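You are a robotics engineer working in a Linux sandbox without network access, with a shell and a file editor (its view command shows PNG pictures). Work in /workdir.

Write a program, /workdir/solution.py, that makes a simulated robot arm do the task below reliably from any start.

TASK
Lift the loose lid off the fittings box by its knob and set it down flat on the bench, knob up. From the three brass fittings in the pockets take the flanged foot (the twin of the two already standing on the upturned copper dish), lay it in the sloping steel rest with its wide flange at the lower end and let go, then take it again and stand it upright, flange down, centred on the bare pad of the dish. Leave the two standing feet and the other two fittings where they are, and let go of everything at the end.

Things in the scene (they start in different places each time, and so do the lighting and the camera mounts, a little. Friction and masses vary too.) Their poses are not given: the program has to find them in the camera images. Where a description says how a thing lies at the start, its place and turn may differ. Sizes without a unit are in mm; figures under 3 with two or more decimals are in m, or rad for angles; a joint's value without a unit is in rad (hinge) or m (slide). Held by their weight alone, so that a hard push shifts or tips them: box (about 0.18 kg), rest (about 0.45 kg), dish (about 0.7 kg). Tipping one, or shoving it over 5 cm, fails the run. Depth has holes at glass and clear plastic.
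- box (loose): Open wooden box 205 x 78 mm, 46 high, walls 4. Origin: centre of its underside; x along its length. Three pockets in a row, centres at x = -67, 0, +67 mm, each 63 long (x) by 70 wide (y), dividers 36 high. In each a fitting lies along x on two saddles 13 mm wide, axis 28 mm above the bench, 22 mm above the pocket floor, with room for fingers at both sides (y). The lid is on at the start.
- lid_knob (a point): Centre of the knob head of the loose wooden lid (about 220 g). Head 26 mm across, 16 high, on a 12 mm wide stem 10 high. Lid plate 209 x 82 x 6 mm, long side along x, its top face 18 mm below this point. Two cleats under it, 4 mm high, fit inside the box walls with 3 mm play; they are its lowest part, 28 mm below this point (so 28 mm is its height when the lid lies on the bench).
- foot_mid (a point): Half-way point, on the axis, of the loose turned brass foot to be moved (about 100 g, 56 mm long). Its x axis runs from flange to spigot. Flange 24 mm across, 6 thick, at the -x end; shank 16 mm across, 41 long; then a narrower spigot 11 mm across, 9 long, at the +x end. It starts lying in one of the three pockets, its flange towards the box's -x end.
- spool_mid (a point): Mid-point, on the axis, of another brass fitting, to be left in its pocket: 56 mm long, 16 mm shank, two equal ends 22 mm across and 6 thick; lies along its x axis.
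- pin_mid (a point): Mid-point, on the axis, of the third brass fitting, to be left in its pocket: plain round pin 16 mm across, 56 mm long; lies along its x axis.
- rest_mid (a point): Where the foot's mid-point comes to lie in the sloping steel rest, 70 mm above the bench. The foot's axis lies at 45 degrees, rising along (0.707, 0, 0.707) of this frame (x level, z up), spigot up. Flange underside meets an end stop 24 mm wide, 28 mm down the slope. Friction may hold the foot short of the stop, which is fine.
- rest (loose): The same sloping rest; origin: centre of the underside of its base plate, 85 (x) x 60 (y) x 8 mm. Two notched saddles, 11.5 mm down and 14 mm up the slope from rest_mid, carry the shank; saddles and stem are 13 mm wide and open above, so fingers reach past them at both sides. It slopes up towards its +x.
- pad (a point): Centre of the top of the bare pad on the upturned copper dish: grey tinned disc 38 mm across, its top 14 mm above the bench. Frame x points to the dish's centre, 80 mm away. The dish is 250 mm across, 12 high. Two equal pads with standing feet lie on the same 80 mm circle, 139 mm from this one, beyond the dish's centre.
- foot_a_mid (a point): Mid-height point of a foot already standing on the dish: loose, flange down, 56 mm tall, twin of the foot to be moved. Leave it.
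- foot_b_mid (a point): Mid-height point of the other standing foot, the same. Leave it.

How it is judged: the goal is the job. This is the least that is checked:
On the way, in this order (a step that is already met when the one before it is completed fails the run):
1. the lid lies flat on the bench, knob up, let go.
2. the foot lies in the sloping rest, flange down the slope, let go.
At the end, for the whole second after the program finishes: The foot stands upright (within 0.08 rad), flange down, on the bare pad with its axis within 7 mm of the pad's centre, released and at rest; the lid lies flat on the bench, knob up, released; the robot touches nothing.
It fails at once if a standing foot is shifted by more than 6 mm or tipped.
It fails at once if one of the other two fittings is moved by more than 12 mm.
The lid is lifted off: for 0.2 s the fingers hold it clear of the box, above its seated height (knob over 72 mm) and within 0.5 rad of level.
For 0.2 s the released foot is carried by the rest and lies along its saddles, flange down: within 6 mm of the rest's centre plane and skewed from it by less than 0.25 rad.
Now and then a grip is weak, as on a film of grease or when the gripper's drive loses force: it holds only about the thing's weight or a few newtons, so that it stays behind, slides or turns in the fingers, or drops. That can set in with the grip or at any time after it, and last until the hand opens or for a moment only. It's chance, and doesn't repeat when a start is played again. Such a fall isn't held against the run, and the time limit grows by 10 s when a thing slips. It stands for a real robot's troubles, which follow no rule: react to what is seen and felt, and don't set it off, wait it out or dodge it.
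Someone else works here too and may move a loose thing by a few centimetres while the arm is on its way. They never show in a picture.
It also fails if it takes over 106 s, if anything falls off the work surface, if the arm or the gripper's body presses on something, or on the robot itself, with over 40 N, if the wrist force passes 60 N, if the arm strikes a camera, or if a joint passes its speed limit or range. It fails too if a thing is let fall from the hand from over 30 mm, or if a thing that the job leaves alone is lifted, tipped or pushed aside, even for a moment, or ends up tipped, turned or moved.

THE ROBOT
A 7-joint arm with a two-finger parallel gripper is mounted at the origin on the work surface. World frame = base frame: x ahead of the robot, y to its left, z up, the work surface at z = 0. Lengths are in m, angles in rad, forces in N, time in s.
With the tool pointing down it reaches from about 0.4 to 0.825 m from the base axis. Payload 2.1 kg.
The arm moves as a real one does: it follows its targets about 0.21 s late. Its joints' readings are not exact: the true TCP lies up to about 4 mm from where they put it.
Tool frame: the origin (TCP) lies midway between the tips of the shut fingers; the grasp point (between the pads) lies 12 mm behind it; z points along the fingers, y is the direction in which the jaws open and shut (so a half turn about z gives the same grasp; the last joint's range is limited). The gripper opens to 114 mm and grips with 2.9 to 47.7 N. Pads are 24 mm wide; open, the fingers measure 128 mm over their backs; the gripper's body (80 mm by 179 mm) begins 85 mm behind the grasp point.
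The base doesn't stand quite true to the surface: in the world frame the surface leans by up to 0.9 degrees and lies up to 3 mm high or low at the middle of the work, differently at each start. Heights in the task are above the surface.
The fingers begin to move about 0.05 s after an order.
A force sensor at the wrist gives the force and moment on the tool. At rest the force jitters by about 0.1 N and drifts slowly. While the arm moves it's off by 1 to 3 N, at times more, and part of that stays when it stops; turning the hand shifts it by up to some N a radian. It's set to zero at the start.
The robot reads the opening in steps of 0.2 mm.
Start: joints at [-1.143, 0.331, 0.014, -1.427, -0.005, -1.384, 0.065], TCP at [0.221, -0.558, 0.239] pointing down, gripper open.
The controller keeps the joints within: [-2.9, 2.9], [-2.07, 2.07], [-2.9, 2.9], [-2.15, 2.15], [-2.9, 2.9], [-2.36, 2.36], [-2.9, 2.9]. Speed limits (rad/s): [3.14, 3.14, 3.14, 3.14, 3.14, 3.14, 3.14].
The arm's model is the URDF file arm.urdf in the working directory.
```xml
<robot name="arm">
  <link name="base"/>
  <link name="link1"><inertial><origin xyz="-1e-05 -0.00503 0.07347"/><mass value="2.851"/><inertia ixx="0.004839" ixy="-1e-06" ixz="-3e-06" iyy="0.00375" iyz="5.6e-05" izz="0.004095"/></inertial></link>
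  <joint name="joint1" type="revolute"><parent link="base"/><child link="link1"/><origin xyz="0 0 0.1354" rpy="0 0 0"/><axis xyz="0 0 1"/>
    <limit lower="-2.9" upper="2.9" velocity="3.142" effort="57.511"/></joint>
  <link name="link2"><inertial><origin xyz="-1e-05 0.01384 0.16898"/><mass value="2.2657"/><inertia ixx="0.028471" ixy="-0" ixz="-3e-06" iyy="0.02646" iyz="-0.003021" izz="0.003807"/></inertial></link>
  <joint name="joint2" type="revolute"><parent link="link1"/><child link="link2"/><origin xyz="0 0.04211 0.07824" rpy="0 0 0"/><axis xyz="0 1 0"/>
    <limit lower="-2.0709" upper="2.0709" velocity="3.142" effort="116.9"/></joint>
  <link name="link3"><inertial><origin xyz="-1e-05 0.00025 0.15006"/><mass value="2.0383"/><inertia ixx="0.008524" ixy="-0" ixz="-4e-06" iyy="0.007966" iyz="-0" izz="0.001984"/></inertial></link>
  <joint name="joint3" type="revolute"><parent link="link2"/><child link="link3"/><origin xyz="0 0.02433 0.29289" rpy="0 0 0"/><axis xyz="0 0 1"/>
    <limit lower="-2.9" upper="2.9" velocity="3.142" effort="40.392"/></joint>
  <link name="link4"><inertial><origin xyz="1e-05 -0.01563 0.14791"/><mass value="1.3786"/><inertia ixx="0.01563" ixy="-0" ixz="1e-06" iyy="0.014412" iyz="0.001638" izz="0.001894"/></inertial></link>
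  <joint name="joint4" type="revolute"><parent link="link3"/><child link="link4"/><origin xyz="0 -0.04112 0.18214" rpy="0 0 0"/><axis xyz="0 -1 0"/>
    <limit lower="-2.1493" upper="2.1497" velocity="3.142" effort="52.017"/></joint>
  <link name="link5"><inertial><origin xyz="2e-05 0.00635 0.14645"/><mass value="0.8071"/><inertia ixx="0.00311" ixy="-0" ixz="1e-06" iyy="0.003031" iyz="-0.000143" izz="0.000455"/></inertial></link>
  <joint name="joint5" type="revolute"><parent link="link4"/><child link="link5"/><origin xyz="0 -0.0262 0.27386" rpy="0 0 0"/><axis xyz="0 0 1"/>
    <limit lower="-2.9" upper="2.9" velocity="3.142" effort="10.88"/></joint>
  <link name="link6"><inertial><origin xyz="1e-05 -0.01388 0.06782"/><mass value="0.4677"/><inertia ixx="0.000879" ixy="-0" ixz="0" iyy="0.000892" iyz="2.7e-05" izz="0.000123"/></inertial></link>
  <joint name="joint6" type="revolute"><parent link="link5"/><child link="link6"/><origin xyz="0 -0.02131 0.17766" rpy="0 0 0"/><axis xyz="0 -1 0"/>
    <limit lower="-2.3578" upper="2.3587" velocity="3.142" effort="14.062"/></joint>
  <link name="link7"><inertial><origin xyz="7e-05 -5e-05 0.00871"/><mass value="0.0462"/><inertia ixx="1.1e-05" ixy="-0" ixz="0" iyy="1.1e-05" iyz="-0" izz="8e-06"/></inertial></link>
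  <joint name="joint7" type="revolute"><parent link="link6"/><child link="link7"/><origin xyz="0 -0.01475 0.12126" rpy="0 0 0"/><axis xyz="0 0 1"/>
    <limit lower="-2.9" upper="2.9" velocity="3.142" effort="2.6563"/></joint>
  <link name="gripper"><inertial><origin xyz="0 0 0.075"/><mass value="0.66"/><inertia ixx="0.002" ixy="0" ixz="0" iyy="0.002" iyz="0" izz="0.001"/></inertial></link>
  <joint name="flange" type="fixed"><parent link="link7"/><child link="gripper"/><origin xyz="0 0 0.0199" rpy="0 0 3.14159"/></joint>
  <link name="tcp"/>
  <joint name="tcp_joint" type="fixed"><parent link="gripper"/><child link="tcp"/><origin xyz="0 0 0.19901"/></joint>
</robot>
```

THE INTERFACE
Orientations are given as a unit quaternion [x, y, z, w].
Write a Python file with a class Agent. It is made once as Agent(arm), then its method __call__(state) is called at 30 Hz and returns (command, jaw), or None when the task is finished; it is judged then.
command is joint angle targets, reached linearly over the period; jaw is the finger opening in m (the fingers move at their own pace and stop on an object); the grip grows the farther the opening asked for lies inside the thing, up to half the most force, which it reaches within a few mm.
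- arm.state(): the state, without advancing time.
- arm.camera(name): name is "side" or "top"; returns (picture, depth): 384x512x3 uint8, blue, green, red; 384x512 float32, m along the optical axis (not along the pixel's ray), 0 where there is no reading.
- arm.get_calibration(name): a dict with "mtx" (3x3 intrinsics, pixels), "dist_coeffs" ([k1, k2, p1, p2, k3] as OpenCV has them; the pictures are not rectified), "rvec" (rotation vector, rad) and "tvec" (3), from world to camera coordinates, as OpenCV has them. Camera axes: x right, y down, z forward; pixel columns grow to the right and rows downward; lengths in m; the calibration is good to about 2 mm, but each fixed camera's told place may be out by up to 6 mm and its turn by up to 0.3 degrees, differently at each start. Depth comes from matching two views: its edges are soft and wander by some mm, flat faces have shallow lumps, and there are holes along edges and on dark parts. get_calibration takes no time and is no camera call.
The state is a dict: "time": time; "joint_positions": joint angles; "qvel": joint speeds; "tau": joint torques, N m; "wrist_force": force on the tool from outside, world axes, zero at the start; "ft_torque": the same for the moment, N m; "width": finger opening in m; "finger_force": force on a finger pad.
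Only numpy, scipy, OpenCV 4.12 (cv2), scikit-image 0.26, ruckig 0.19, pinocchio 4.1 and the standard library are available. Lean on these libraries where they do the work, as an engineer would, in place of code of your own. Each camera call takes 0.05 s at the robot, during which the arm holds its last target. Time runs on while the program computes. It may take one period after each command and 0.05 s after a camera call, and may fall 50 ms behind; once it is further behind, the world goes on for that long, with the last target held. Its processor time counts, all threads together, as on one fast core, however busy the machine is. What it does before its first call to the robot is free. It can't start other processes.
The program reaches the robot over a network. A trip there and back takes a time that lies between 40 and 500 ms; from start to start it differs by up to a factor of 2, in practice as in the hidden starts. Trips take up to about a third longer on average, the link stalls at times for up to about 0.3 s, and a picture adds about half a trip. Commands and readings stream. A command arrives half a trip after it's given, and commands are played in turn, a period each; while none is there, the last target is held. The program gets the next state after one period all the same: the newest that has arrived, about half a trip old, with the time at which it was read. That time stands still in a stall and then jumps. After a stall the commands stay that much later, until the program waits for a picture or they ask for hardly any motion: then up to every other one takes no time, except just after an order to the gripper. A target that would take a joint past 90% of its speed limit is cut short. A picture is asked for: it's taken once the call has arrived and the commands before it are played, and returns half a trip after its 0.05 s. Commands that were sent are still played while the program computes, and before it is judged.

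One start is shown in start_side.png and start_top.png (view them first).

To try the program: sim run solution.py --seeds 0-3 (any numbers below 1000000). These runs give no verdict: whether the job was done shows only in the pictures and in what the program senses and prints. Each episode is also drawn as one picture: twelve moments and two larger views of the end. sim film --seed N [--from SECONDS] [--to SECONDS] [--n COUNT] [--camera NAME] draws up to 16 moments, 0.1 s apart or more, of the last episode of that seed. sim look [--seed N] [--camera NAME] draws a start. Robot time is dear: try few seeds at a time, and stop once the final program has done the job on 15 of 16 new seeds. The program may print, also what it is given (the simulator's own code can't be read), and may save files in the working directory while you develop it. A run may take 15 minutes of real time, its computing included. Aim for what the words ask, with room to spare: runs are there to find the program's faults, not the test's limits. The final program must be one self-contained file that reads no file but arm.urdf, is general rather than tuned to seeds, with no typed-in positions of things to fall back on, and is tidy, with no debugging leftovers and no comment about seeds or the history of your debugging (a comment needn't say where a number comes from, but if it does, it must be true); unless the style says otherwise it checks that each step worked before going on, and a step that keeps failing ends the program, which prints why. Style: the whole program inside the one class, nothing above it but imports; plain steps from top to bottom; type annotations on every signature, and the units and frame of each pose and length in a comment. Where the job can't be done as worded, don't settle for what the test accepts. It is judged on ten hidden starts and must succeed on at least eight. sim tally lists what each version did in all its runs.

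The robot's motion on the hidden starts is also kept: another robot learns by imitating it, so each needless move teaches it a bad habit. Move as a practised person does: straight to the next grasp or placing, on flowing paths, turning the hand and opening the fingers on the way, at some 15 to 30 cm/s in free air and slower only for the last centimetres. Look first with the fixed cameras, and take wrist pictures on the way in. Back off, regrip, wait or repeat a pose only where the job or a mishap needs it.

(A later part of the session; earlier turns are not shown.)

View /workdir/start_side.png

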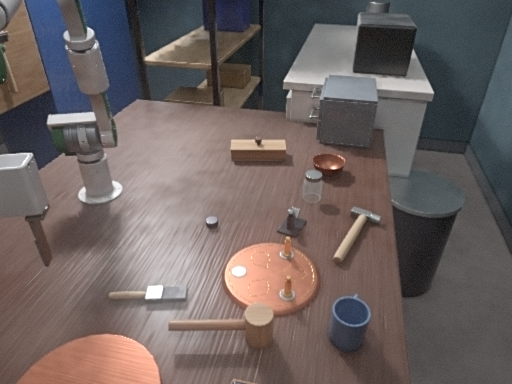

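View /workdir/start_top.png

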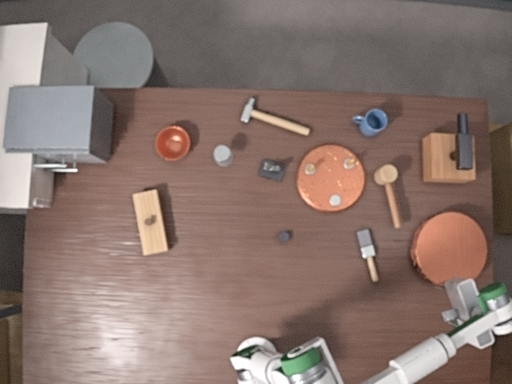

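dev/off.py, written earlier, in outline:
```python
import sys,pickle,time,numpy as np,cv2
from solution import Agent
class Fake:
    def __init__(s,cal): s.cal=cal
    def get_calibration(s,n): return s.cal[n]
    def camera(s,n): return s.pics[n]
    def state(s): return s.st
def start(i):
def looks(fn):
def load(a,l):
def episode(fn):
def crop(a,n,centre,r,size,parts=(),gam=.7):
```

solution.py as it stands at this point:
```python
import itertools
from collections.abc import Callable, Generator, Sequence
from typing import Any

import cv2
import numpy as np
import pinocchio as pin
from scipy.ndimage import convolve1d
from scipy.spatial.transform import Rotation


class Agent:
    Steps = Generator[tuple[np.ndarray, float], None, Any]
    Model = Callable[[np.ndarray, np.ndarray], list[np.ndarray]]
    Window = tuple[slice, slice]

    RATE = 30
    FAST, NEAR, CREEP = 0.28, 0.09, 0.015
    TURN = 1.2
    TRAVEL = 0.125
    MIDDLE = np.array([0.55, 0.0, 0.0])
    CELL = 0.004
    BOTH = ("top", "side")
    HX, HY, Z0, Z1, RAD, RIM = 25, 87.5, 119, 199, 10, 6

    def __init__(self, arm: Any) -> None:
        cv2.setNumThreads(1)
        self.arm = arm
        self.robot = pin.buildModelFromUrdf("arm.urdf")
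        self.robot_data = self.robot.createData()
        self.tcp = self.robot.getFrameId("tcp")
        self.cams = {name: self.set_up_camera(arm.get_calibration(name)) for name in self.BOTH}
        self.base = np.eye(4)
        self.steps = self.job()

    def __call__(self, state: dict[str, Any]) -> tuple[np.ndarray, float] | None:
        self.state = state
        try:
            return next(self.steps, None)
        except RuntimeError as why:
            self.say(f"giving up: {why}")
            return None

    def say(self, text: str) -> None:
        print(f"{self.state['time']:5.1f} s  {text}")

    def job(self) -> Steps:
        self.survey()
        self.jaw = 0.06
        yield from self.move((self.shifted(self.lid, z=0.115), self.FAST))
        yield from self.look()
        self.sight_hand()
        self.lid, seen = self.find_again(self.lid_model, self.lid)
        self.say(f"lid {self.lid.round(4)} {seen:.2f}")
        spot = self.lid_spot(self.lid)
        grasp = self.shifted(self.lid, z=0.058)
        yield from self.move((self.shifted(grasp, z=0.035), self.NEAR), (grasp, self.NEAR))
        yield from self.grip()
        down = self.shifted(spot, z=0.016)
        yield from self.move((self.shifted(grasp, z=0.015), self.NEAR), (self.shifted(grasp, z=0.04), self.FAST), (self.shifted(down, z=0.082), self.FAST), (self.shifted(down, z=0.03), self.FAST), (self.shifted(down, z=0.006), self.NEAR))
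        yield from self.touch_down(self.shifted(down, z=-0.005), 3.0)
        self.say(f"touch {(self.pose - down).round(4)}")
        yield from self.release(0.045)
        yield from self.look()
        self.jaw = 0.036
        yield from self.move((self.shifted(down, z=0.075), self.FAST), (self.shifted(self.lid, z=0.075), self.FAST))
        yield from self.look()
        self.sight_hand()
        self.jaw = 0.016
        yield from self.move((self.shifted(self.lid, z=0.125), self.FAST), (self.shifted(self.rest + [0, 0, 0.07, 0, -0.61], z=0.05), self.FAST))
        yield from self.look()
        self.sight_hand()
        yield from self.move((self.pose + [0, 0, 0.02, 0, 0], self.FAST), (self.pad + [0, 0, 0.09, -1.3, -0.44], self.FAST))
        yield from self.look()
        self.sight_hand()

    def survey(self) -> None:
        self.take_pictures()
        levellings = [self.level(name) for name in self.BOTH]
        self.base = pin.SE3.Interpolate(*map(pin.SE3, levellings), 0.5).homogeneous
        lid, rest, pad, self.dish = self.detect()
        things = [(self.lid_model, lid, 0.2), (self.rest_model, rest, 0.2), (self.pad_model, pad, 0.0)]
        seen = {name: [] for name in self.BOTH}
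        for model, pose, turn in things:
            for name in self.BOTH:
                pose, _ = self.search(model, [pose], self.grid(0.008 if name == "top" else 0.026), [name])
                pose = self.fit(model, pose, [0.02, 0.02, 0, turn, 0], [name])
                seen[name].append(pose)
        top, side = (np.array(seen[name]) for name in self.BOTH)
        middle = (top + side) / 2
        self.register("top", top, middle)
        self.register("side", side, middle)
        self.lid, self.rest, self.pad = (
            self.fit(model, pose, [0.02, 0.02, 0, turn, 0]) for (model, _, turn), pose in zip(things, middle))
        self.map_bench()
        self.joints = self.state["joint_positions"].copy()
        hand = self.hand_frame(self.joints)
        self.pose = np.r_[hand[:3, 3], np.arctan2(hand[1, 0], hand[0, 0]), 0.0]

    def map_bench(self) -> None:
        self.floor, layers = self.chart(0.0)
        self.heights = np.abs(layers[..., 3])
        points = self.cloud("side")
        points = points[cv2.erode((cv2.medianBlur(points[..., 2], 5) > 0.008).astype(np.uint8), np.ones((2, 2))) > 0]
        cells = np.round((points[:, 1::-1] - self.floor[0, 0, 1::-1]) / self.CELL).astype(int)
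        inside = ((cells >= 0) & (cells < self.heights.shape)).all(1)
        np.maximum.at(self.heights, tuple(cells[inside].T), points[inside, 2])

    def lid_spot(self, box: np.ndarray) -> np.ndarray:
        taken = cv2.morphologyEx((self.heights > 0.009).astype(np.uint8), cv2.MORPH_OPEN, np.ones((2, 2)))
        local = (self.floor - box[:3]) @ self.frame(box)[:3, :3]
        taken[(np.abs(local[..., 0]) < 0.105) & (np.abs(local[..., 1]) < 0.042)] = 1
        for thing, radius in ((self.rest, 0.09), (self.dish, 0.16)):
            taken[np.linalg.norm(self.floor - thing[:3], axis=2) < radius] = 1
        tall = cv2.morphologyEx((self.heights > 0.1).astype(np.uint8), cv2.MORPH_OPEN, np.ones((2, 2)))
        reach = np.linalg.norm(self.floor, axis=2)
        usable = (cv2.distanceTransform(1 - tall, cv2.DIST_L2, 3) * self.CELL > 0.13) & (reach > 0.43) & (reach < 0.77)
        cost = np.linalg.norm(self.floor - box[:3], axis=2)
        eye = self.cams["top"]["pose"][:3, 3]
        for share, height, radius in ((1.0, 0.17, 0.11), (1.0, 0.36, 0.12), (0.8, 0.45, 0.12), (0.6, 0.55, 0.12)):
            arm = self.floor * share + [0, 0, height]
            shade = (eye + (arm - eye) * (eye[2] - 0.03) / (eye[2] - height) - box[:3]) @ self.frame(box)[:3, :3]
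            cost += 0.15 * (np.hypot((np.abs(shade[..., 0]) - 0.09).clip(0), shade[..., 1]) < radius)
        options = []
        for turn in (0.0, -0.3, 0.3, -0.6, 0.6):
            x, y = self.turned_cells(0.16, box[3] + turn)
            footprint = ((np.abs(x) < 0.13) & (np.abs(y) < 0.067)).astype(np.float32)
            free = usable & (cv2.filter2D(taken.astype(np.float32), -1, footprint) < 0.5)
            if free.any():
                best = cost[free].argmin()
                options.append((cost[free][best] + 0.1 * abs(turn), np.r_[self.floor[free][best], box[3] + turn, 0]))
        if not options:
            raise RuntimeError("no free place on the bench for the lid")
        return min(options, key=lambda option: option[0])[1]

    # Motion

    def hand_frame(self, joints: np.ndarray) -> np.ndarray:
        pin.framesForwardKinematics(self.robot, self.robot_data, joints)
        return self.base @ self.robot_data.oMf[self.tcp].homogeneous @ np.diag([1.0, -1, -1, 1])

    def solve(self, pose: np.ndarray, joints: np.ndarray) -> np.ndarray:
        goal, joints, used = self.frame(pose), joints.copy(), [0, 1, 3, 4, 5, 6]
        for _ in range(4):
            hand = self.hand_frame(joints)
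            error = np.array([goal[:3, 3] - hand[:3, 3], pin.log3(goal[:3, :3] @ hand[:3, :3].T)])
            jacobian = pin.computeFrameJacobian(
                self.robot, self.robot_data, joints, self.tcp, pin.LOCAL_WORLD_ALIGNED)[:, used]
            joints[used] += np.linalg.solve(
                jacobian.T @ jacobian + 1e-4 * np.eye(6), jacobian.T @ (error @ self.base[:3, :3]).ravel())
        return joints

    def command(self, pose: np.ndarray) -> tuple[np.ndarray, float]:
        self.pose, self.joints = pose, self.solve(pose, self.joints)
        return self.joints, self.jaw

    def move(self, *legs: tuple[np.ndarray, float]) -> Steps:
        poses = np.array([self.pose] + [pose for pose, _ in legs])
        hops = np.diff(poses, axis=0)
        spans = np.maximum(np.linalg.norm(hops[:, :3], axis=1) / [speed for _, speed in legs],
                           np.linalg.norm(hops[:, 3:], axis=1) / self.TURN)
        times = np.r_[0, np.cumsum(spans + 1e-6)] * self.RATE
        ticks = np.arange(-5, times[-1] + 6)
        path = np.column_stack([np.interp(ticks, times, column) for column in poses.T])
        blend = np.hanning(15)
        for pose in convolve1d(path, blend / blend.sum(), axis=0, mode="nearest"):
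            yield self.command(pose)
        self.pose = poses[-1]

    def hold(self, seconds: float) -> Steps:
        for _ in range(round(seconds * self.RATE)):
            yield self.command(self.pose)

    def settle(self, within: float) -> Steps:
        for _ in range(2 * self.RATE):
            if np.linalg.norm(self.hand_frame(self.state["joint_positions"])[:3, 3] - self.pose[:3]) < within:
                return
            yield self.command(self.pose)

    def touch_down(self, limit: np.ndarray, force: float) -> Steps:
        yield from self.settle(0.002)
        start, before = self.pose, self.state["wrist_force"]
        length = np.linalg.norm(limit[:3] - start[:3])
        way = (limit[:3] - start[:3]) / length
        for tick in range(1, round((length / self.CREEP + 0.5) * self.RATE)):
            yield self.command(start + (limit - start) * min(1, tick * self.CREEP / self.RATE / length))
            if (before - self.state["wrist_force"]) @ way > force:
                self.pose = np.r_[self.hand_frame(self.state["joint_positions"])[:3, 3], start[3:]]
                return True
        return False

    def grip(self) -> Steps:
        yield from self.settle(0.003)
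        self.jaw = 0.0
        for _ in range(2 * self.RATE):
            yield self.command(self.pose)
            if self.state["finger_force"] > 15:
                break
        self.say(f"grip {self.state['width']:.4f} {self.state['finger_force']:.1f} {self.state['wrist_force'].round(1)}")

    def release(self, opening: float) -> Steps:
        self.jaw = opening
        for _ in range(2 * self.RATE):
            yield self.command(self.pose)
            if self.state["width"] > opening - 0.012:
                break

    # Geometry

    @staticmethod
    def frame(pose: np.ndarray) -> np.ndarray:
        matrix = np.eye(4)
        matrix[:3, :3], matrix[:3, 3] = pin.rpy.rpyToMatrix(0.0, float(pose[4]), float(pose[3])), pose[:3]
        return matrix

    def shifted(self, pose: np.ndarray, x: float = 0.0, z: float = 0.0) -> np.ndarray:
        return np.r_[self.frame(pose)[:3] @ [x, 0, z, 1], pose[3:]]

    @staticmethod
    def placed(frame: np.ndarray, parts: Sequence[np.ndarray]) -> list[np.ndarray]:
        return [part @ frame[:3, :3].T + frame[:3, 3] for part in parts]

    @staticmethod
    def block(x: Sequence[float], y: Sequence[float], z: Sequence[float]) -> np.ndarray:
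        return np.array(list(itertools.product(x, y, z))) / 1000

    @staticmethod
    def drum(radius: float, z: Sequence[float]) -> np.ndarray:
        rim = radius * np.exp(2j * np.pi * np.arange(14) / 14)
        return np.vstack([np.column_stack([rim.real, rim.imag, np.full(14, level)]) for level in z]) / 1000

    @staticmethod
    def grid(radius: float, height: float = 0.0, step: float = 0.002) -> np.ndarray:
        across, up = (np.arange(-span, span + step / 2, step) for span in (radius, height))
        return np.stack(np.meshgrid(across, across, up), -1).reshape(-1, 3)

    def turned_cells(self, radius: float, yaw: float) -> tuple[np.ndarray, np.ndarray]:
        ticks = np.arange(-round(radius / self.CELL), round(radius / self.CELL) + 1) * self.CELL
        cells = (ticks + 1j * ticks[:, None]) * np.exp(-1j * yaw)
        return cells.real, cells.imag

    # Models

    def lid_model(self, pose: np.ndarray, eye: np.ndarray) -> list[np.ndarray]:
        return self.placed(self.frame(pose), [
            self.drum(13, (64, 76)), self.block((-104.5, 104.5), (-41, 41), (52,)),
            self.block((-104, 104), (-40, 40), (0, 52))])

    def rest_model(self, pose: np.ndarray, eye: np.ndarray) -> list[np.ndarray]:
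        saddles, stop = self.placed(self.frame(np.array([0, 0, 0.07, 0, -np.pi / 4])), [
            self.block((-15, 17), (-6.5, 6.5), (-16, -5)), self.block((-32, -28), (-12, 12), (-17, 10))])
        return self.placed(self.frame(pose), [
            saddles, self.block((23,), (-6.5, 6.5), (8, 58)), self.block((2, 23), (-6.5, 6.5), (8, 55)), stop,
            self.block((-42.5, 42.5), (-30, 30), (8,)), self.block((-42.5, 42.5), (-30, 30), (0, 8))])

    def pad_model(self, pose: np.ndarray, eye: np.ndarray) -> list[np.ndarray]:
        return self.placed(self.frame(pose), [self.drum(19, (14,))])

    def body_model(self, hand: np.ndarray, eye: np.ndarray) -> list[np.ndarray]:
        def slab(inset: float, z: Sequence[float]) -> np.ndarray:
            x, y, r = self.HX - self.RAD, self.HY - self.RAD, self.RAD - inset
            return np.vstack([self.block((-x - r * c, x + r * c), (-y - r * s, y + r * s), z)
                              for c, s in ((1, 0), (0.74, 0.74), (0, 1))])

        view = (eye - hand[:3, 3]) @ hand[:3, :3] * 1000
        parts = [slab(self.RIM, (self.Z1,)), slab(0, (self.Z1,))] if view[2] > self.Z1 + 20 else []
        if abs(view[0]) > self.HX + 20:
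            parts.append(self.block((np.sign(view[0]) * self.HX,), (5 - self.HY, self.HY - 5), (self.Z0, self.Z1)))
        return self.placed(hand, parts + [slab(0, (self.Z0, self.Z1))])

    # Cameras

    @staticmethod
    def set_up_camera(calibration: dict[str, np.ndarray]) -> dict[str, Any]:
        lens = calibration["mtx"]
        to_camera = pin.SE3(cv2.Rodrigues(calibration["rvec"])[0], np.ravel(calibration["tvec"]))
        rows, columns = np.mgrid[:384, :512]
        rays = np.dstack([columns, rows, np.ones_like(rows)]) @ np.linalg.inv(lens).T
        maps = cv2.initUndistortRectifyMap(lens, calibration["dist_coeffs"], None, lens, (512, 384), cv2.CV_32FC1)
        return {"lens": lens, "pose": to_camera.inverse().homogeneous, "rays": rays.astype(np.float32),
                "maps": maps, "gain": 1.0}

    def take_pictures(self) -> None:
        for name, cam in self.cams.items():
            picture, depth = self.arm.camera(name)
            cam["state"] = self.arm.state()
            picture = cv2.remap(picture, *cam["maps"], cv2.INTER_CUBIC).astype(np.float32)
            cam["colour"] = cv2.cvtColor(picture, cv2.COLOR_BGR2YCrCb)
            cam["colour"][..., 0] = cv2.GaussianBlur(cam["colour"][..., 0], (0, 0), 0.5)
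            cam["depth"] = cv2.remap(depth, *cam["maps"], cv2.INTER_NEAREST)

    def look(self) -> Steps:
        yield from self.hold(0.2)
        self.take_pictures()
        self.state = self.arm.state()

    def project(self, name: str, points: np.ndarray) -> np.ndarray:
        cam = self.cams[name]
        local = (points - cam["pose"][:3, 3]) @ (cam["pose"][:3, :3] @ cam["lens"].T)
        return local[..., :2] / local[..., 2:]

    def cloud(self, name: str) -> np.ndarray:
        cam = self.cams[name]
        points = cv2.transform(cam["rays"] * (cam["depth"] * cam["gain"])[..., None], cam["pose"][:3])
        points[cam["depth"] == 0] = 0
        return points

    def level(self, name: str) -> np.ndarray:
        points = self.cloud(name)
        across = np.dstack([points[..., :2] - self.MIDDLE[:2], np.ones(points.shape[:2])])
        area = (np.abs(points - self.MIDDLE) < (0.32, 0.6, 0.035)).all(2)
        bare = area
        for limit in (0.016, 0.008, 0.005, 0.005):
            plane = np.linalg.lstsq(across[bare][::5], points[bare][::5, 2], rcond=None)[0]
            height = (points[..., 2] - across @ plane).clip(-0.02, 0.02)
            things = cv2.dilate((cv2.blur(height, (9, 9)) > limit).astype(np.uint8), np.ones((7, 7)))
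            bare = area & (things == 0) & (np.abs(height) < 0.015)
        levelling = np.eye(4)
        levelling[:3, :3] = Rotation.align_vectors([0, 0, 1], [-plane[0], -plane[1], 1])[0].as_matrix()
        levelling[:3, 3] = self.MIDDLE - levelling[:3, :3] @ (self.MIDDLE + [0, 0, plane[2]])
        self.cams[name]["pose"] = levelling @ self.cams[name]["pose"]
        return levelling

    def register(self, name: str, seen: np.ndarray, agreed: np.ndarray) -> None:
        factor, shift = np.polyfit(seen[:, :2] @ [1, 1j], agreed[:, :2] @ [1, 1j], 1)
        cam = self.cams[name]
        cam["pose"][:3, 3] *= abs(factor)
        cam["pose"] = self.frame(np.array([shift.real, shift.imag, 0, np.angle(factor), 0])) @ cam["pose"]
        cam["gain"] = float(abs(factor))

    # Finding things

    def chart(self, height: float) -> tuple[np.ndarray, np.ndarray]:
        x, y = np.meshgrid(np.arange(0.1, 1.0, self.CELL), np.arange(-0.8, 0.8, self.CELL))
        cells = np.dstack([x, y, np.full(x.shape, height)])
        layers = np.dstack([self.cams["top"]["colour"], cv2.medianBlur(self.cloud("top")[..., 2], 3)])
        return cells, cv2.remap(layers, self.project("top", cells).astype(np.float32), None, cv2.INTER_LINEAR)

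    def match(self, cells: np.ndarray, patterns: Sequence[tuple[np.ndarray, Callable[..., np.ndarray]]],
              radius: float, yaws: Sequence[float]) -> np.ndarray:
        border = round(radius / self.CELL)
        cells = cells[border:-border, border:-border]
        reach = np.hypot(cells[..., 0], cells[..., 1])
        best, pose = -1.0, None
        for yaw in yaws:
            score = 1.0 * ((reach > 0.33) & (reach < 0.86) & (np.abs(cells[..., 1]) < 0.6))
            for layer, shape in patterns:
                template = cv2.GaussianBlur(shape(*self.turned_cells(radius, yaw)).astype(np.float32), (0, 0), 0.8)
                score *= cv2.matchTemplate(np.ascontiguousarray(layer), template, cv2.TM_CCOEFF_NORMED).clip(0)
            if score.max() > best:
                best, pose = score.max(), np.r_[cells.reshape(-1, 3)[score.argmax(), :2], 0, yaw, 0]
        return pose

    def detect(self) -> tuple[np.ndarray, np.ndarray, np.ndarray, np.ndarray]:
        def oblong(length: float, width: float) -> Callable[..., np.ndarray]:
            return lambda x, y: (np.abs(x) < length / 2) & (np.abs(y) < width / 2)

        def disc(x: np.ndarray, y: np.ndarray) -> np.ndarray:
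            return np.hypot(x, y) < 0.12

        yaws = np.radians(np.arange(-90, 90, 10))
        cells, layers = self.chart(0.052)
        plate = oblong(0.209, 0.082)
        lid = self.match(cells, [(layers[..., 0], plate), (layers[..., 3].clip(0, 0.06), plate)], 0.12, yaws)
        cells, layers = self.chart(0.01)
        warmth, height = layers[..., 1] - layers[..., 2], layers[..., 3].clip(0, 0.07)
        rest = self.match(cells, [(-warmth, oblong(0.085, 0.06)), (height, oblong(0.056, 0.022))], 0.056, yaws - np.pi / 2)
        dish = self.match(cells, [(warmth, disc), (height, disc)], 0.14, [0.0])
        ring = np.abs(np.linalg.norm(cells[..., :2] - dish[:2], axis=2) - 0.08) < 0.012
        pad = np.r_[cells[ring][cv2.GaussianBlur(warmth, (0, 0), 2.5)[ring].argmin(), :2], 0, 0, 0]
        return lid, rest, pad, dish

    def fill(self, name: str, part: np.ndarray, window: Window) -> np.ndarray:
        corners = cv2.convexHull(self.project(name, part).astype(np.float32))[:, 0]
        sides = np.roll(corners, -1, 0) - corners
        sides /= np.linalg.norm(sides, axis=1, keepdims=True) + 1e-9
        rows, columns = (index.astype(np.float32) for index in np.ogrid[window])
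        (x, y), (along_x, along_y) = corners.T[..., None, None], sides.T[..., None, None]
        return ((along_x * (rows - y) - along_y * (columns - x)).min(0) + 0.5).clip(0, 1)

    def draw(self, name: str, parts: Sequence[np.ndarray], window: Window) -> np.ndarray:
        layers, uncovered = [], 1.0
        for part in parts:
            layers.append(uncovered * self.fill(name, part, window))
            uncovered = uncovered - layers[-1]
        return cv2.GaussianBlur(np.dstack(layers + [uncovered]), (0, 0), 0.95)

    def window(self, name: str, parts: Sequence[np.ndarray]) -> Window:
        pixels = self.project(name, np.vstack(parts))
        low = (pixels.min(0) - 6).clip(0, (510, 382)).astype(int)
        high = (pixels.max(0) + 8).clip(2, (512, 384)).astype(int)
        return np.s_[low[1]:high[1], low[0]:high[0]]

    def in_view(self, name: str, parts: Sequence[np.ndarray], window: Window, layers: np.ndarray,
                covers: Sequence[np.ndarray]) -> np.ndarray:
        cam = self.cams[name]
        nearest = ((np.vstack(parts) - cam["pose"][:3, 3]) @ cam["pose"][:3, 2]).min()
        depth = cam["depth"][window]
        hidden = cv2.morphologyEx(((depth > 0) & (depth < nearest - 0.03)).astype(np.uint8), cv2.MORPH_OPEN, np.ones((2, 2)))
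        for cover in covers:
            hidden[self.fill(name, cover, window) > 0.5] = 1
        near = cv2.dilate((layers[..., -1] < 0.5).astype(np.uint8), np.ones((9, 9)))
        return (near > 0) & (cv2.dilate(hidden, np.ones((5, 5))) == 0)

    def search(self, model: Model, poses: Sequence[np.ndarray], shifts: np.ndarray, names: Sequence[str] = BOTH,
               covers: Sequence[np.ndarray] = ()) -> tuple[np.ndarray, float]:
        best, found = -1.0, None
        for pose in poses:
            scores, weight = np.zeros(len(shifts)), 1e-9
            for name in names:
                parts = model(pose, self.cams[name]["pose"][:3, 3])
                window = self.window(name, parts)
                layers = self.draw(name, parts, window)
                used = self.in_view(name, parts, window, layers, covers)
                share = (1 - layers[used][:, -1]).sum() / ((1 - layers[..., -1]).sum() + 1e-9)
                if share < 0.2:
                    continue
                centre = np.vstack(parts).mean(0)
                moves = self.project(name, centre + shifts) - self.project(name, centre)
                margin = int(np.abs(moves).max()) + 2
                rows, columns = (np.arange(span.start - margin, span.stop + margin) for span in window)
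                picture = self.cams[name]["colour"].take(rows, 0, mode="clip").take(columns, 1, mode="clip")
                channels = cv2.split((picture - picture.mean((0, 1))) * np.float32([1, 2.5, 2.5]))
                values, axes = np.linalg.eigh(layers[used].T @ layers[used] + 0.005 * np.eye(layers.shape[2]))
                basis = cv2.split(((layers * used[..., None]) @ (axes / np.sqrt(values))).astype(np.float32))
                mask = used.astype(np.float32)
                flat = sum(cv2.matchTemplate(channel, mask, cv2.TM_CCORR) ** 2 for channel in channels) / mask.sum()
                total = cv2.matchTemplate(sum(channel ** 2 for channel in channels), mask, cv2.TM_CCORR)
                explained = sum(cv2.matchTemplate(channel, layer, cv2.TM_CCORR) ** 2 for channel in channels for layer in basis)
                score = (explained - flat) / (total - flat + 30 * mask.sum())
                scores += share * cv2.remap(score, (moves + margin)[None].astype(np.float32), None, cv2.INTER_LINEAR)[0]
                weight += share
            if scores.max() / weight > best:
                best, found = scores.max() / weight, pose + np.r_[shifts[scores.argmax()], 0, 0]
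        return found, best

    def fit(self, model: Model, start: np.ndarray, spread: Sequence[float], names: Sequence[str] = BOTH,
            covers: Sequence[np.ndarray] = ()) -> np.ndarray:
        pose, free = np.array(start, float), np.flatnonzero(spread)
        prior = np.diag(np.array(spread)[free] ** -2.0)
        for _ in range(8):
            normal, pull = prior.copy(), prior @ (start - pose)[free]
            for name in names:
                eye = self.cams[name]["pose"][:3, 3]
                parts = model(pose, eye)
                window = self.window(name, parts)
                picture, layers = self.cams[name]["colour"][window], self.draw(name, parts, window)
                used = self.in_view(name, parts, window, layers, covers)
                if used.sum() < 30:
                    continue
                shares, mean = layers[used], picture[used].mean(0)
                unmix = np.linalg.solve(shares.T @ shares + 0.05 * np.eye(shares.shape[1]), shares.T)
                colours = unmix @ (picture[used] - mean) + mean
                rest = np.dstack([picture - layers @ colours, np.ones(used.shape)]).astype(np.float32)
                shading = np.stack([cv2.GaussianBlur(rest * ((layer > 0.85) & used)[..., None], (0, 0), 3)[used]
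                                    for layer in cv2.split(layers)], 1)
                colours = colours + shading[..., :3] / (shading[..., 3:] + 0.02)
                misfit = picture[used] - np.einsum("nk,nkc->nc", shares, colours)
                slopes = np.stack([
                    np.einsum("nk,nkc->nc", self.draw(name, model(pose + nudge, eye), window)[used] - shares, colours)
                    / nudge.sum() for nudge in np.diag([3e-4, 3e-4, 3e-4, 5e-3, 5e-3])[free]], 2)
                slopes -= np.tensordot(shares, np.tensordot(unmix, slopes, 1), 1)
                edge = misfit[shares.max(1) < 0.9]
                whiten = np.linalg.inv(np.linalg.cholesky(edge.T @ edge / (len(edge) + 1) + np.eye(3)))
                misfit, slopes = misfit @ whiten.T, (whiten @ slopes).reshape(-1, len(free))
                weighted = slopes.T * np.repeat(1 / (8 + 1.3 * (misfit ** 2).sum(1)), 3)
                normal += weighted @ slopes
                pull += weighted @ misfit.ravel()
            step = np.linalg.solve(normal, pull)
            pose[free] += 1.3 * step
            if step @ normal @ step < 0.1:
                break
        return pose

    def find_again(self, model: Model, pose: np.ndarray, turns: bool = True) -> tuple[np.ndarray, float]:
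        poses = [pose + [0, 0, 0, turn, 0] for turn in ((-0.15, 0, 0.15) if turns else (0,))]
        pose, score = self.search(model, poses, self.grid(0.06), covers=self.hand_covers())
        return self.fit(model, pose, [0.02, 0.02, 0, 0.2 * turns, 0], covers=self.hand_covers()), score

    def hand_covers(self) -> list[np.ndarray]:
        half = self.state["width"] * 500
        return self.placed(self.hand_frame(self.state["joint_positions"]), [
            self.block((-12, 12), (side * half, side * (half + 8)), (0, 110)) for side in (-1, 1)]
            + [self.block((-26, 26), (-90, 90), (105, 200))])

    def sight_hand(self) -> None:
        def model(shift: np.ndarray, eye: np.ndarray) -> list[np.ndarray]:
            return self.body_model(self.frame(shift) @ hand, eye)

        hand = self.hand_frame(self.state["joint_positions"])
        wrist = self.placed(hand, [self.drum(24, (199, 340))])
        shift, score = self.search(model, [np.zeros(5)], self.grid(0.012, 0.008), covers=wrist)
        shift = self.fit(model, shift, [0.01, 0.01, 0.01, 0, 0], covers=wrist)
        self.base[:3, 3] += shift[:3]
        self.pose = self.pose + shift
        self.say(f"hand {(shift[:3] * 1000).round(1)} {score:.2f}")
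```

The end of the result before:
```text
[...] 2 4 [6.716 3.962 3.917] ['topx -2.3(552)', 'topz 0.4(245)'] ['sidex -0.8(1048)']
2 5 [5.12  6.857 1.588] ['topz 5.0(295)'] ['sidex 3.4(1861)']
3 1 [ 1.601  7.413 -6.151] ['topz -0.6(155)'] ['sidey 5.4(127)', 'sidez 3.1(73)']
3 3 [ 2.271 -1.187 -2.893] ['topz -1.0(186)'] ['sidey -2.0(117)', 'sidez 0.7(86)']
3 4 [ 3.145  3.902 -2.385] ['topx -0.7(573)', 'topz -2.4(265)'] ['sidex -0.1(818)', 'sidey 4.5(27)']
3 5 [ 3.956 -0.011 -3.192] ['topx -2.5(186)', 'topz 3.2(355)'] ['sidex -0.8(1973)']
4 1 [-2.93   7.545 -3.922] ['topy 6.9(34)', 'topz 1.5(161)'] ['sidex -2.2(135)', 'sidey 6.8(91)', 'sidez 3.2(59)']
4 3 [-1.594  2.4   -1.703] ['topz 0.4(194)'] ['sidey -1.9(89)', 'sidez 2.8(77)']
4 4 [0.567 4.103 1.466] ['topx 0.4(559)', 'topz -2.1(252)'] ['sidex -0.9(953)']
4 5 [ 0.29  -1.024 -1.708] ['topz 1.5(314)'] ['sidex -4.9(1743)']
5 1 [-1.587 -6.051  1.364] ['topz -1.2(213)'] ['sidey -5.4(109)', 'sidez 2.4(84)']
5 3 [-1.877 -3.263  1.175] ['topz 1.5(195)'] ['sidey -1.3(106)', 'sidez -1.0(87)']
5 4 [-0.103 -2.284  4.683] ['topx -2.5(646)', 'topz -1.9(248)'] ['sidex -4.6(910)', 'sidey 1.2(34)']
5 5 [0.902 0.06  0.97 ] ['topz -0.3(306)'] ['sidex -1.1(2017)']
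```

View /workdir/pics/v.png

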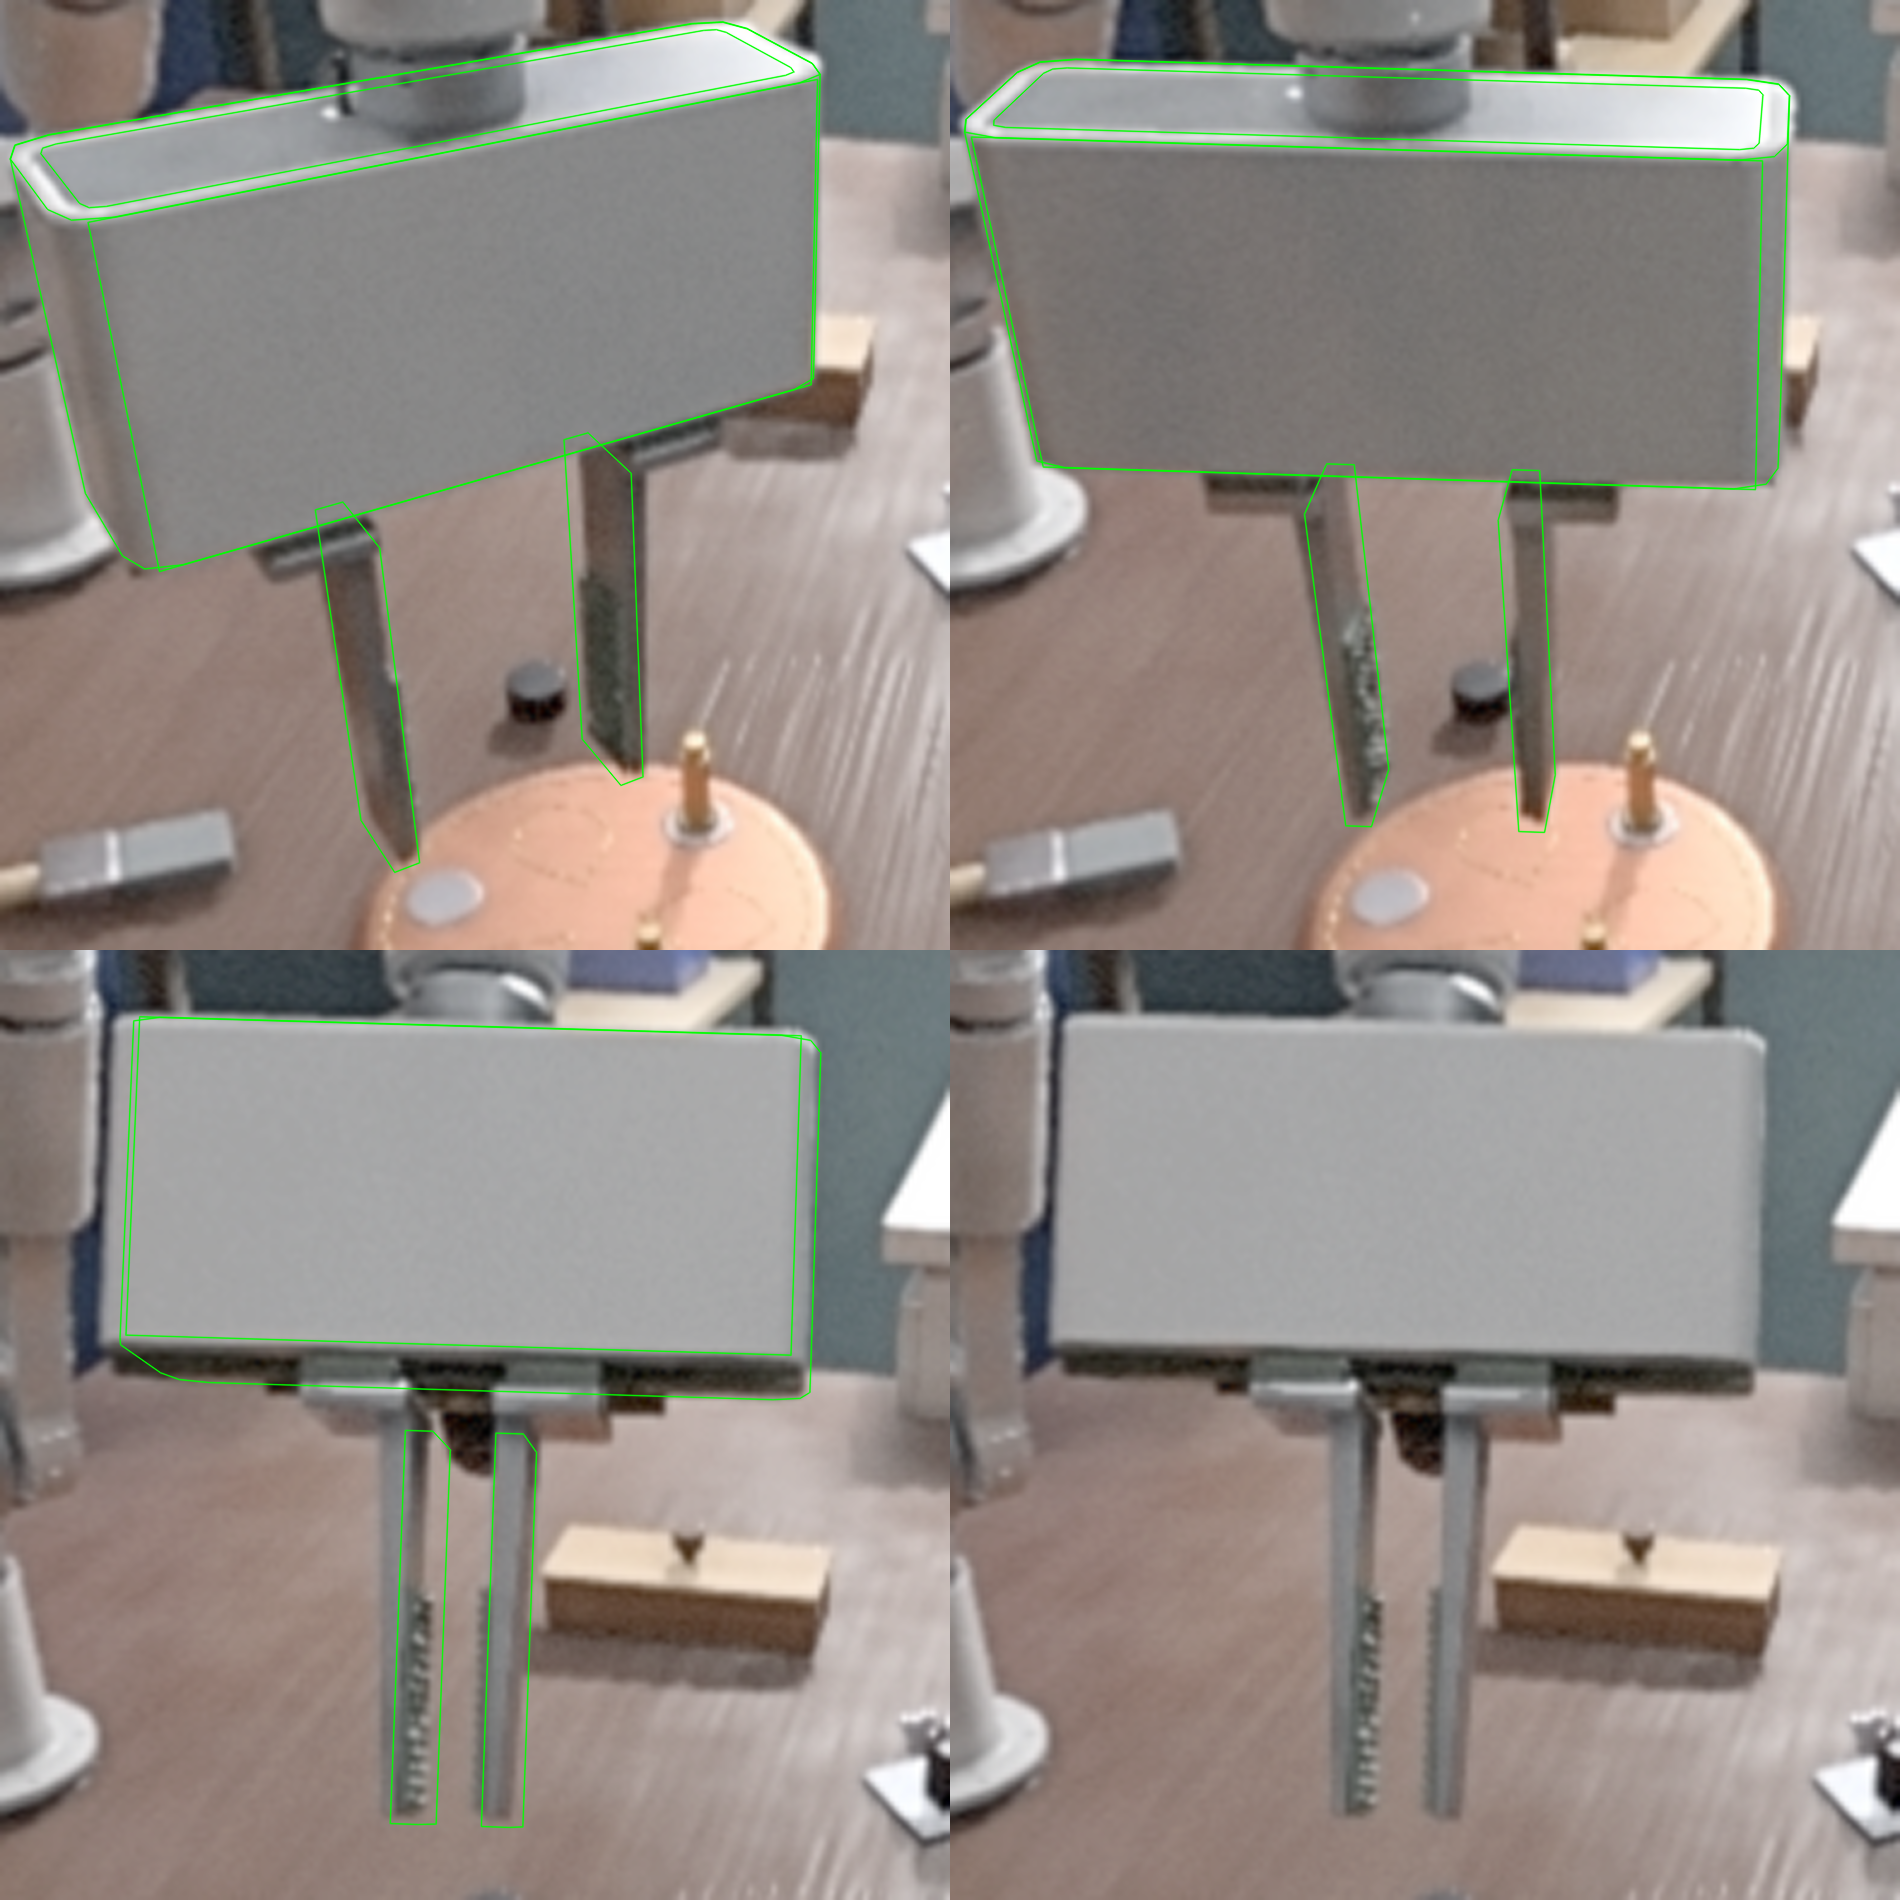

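```bash
cd /workdir; export OMP_NUM_THREADS=1; python - <<'E'
t=open('solution.py').read()
t=t.replace("    def rest_model(",'''    def box_model(self, pose: np.ndarray, eye: np.ndarray) -> list[np.ndarray]:
        return self.placed(self.frame(pose), [
            self.block((-97, 97), (-6, 6), (34,)), self.block((-98.5, 98.5), (-35, 35), (46,)),
            self.block((-102.5, 102.5), (-39, 39), (46,)), self.block((-102.5, 102.5), (-39, 39), (0, 46))])

    def rest_model(''').replace("25, 87.5, 119","25, 89.5, 119")
open('solution.py','w').write(t)
E
cat > dev/t.py <<'E'
from off import *
ims=[]
for i in range(6):
    a,L,d=episode(f'a{i}'); load(a,L[2]); a.base=L[2]['cmd'][4]
    b,sc=a.find_again(a.box_model,a.lid); bt=a.fit(a.box_model,b,[.01,.01,0,.1,0],['top']); bs=a.fit(a.box_model,b,[.01,.01,0,.1,0],['side']); print(i,sc,(b-a.lid)*1000,(bt-a.lid)*1000,(bs-a.lid)*1000)
    x,y=np.meshgrid(np.arange(-110,110.1,.25),np.arange(-40,40.1,.25)); P=a.placed(a.frame(bt),[np.dstack([x,y,0*x+30])/1000])[0]
    c=cv2.remap(a.cams['top']['colour'],a.project('top',P).astype(np.float32),None,cv2.INTER_LANCZOS4)
    bg=cv2.cvtColor(c,cv2.COLOR_YCrCb2BGR).clip(0,255)
    bg=cv2.cvtColor(c.clip(0,255).astype(np.uint8),cv2.COLOR_YCrCb2BGR)
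    f=lambda v:cv2.applyColorMap(cv2.normalize(v,None,0,255,cv2.NORM_MINMAX).astype(np.uint8),cv2.COLORMAP_TURBO)
    ims+=[(255*(bg/bg.max())**.7).astype(np.uint8),f(np.log(c[...,0].clip(20)))]
    print(a.cams['top']['colour'][200,250])
sheet(ims,2)
E
python dev/t.py
```

View /workdir/pics/v.png

```text
0 0.6144897314254593 [-0.271 -0.752  0.    -5.607  0.   ] [-0.186 -0.918  0.    -5.941  0.   ] [-0.575  0.592  0.    -6.924  0.   ]
[ 88.199  14.97  -10.05 ]
1 0.540433058222596 [ 1.986  3.488  0.    -3.825  0.   ] [ 1.612  3.402  0.    -4.217  0.   ] [ 3.109  4.765  0.    -3.048  0.   ]
[102.738  11.147  -6.87 ]
2 0.6854908105325136 [-0.196  1.345  0.     0.35   0.   ] [-0.014  1.418  0.    -0.201  0.   ] [-0.058  3.124  0.    -3.015  0.   ]
[72.509 11.565 -6.539]
3 0.6282292668027695 [-0.09  -2.567  0.     0.488  0.   ] [ 0.348 -2.719  0.     2.045  0.   ] [-0.514 -1.961  0.    -7.215  0.   ]
[116.207  16.47  -10.556]
4 0.5956123114865719 [ -3.149  -5.456   0.    -16.24    0.   ] [ -2.917  -5.399   0.    -15.215   0.   ] [ -3.67   -5.56    0.    -31.238   0.   ]
[105.564  14.808  -9.05 ]
5 0.5691772276900923 [ 0.901 -0.572  0.     1.727  0.   ] [ 0.812 -0.784  0.     2.484  0.   ] [ 1.659  2.004  0.    -5.935  0.   ]
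[78.957 12.809 -8.376]
```

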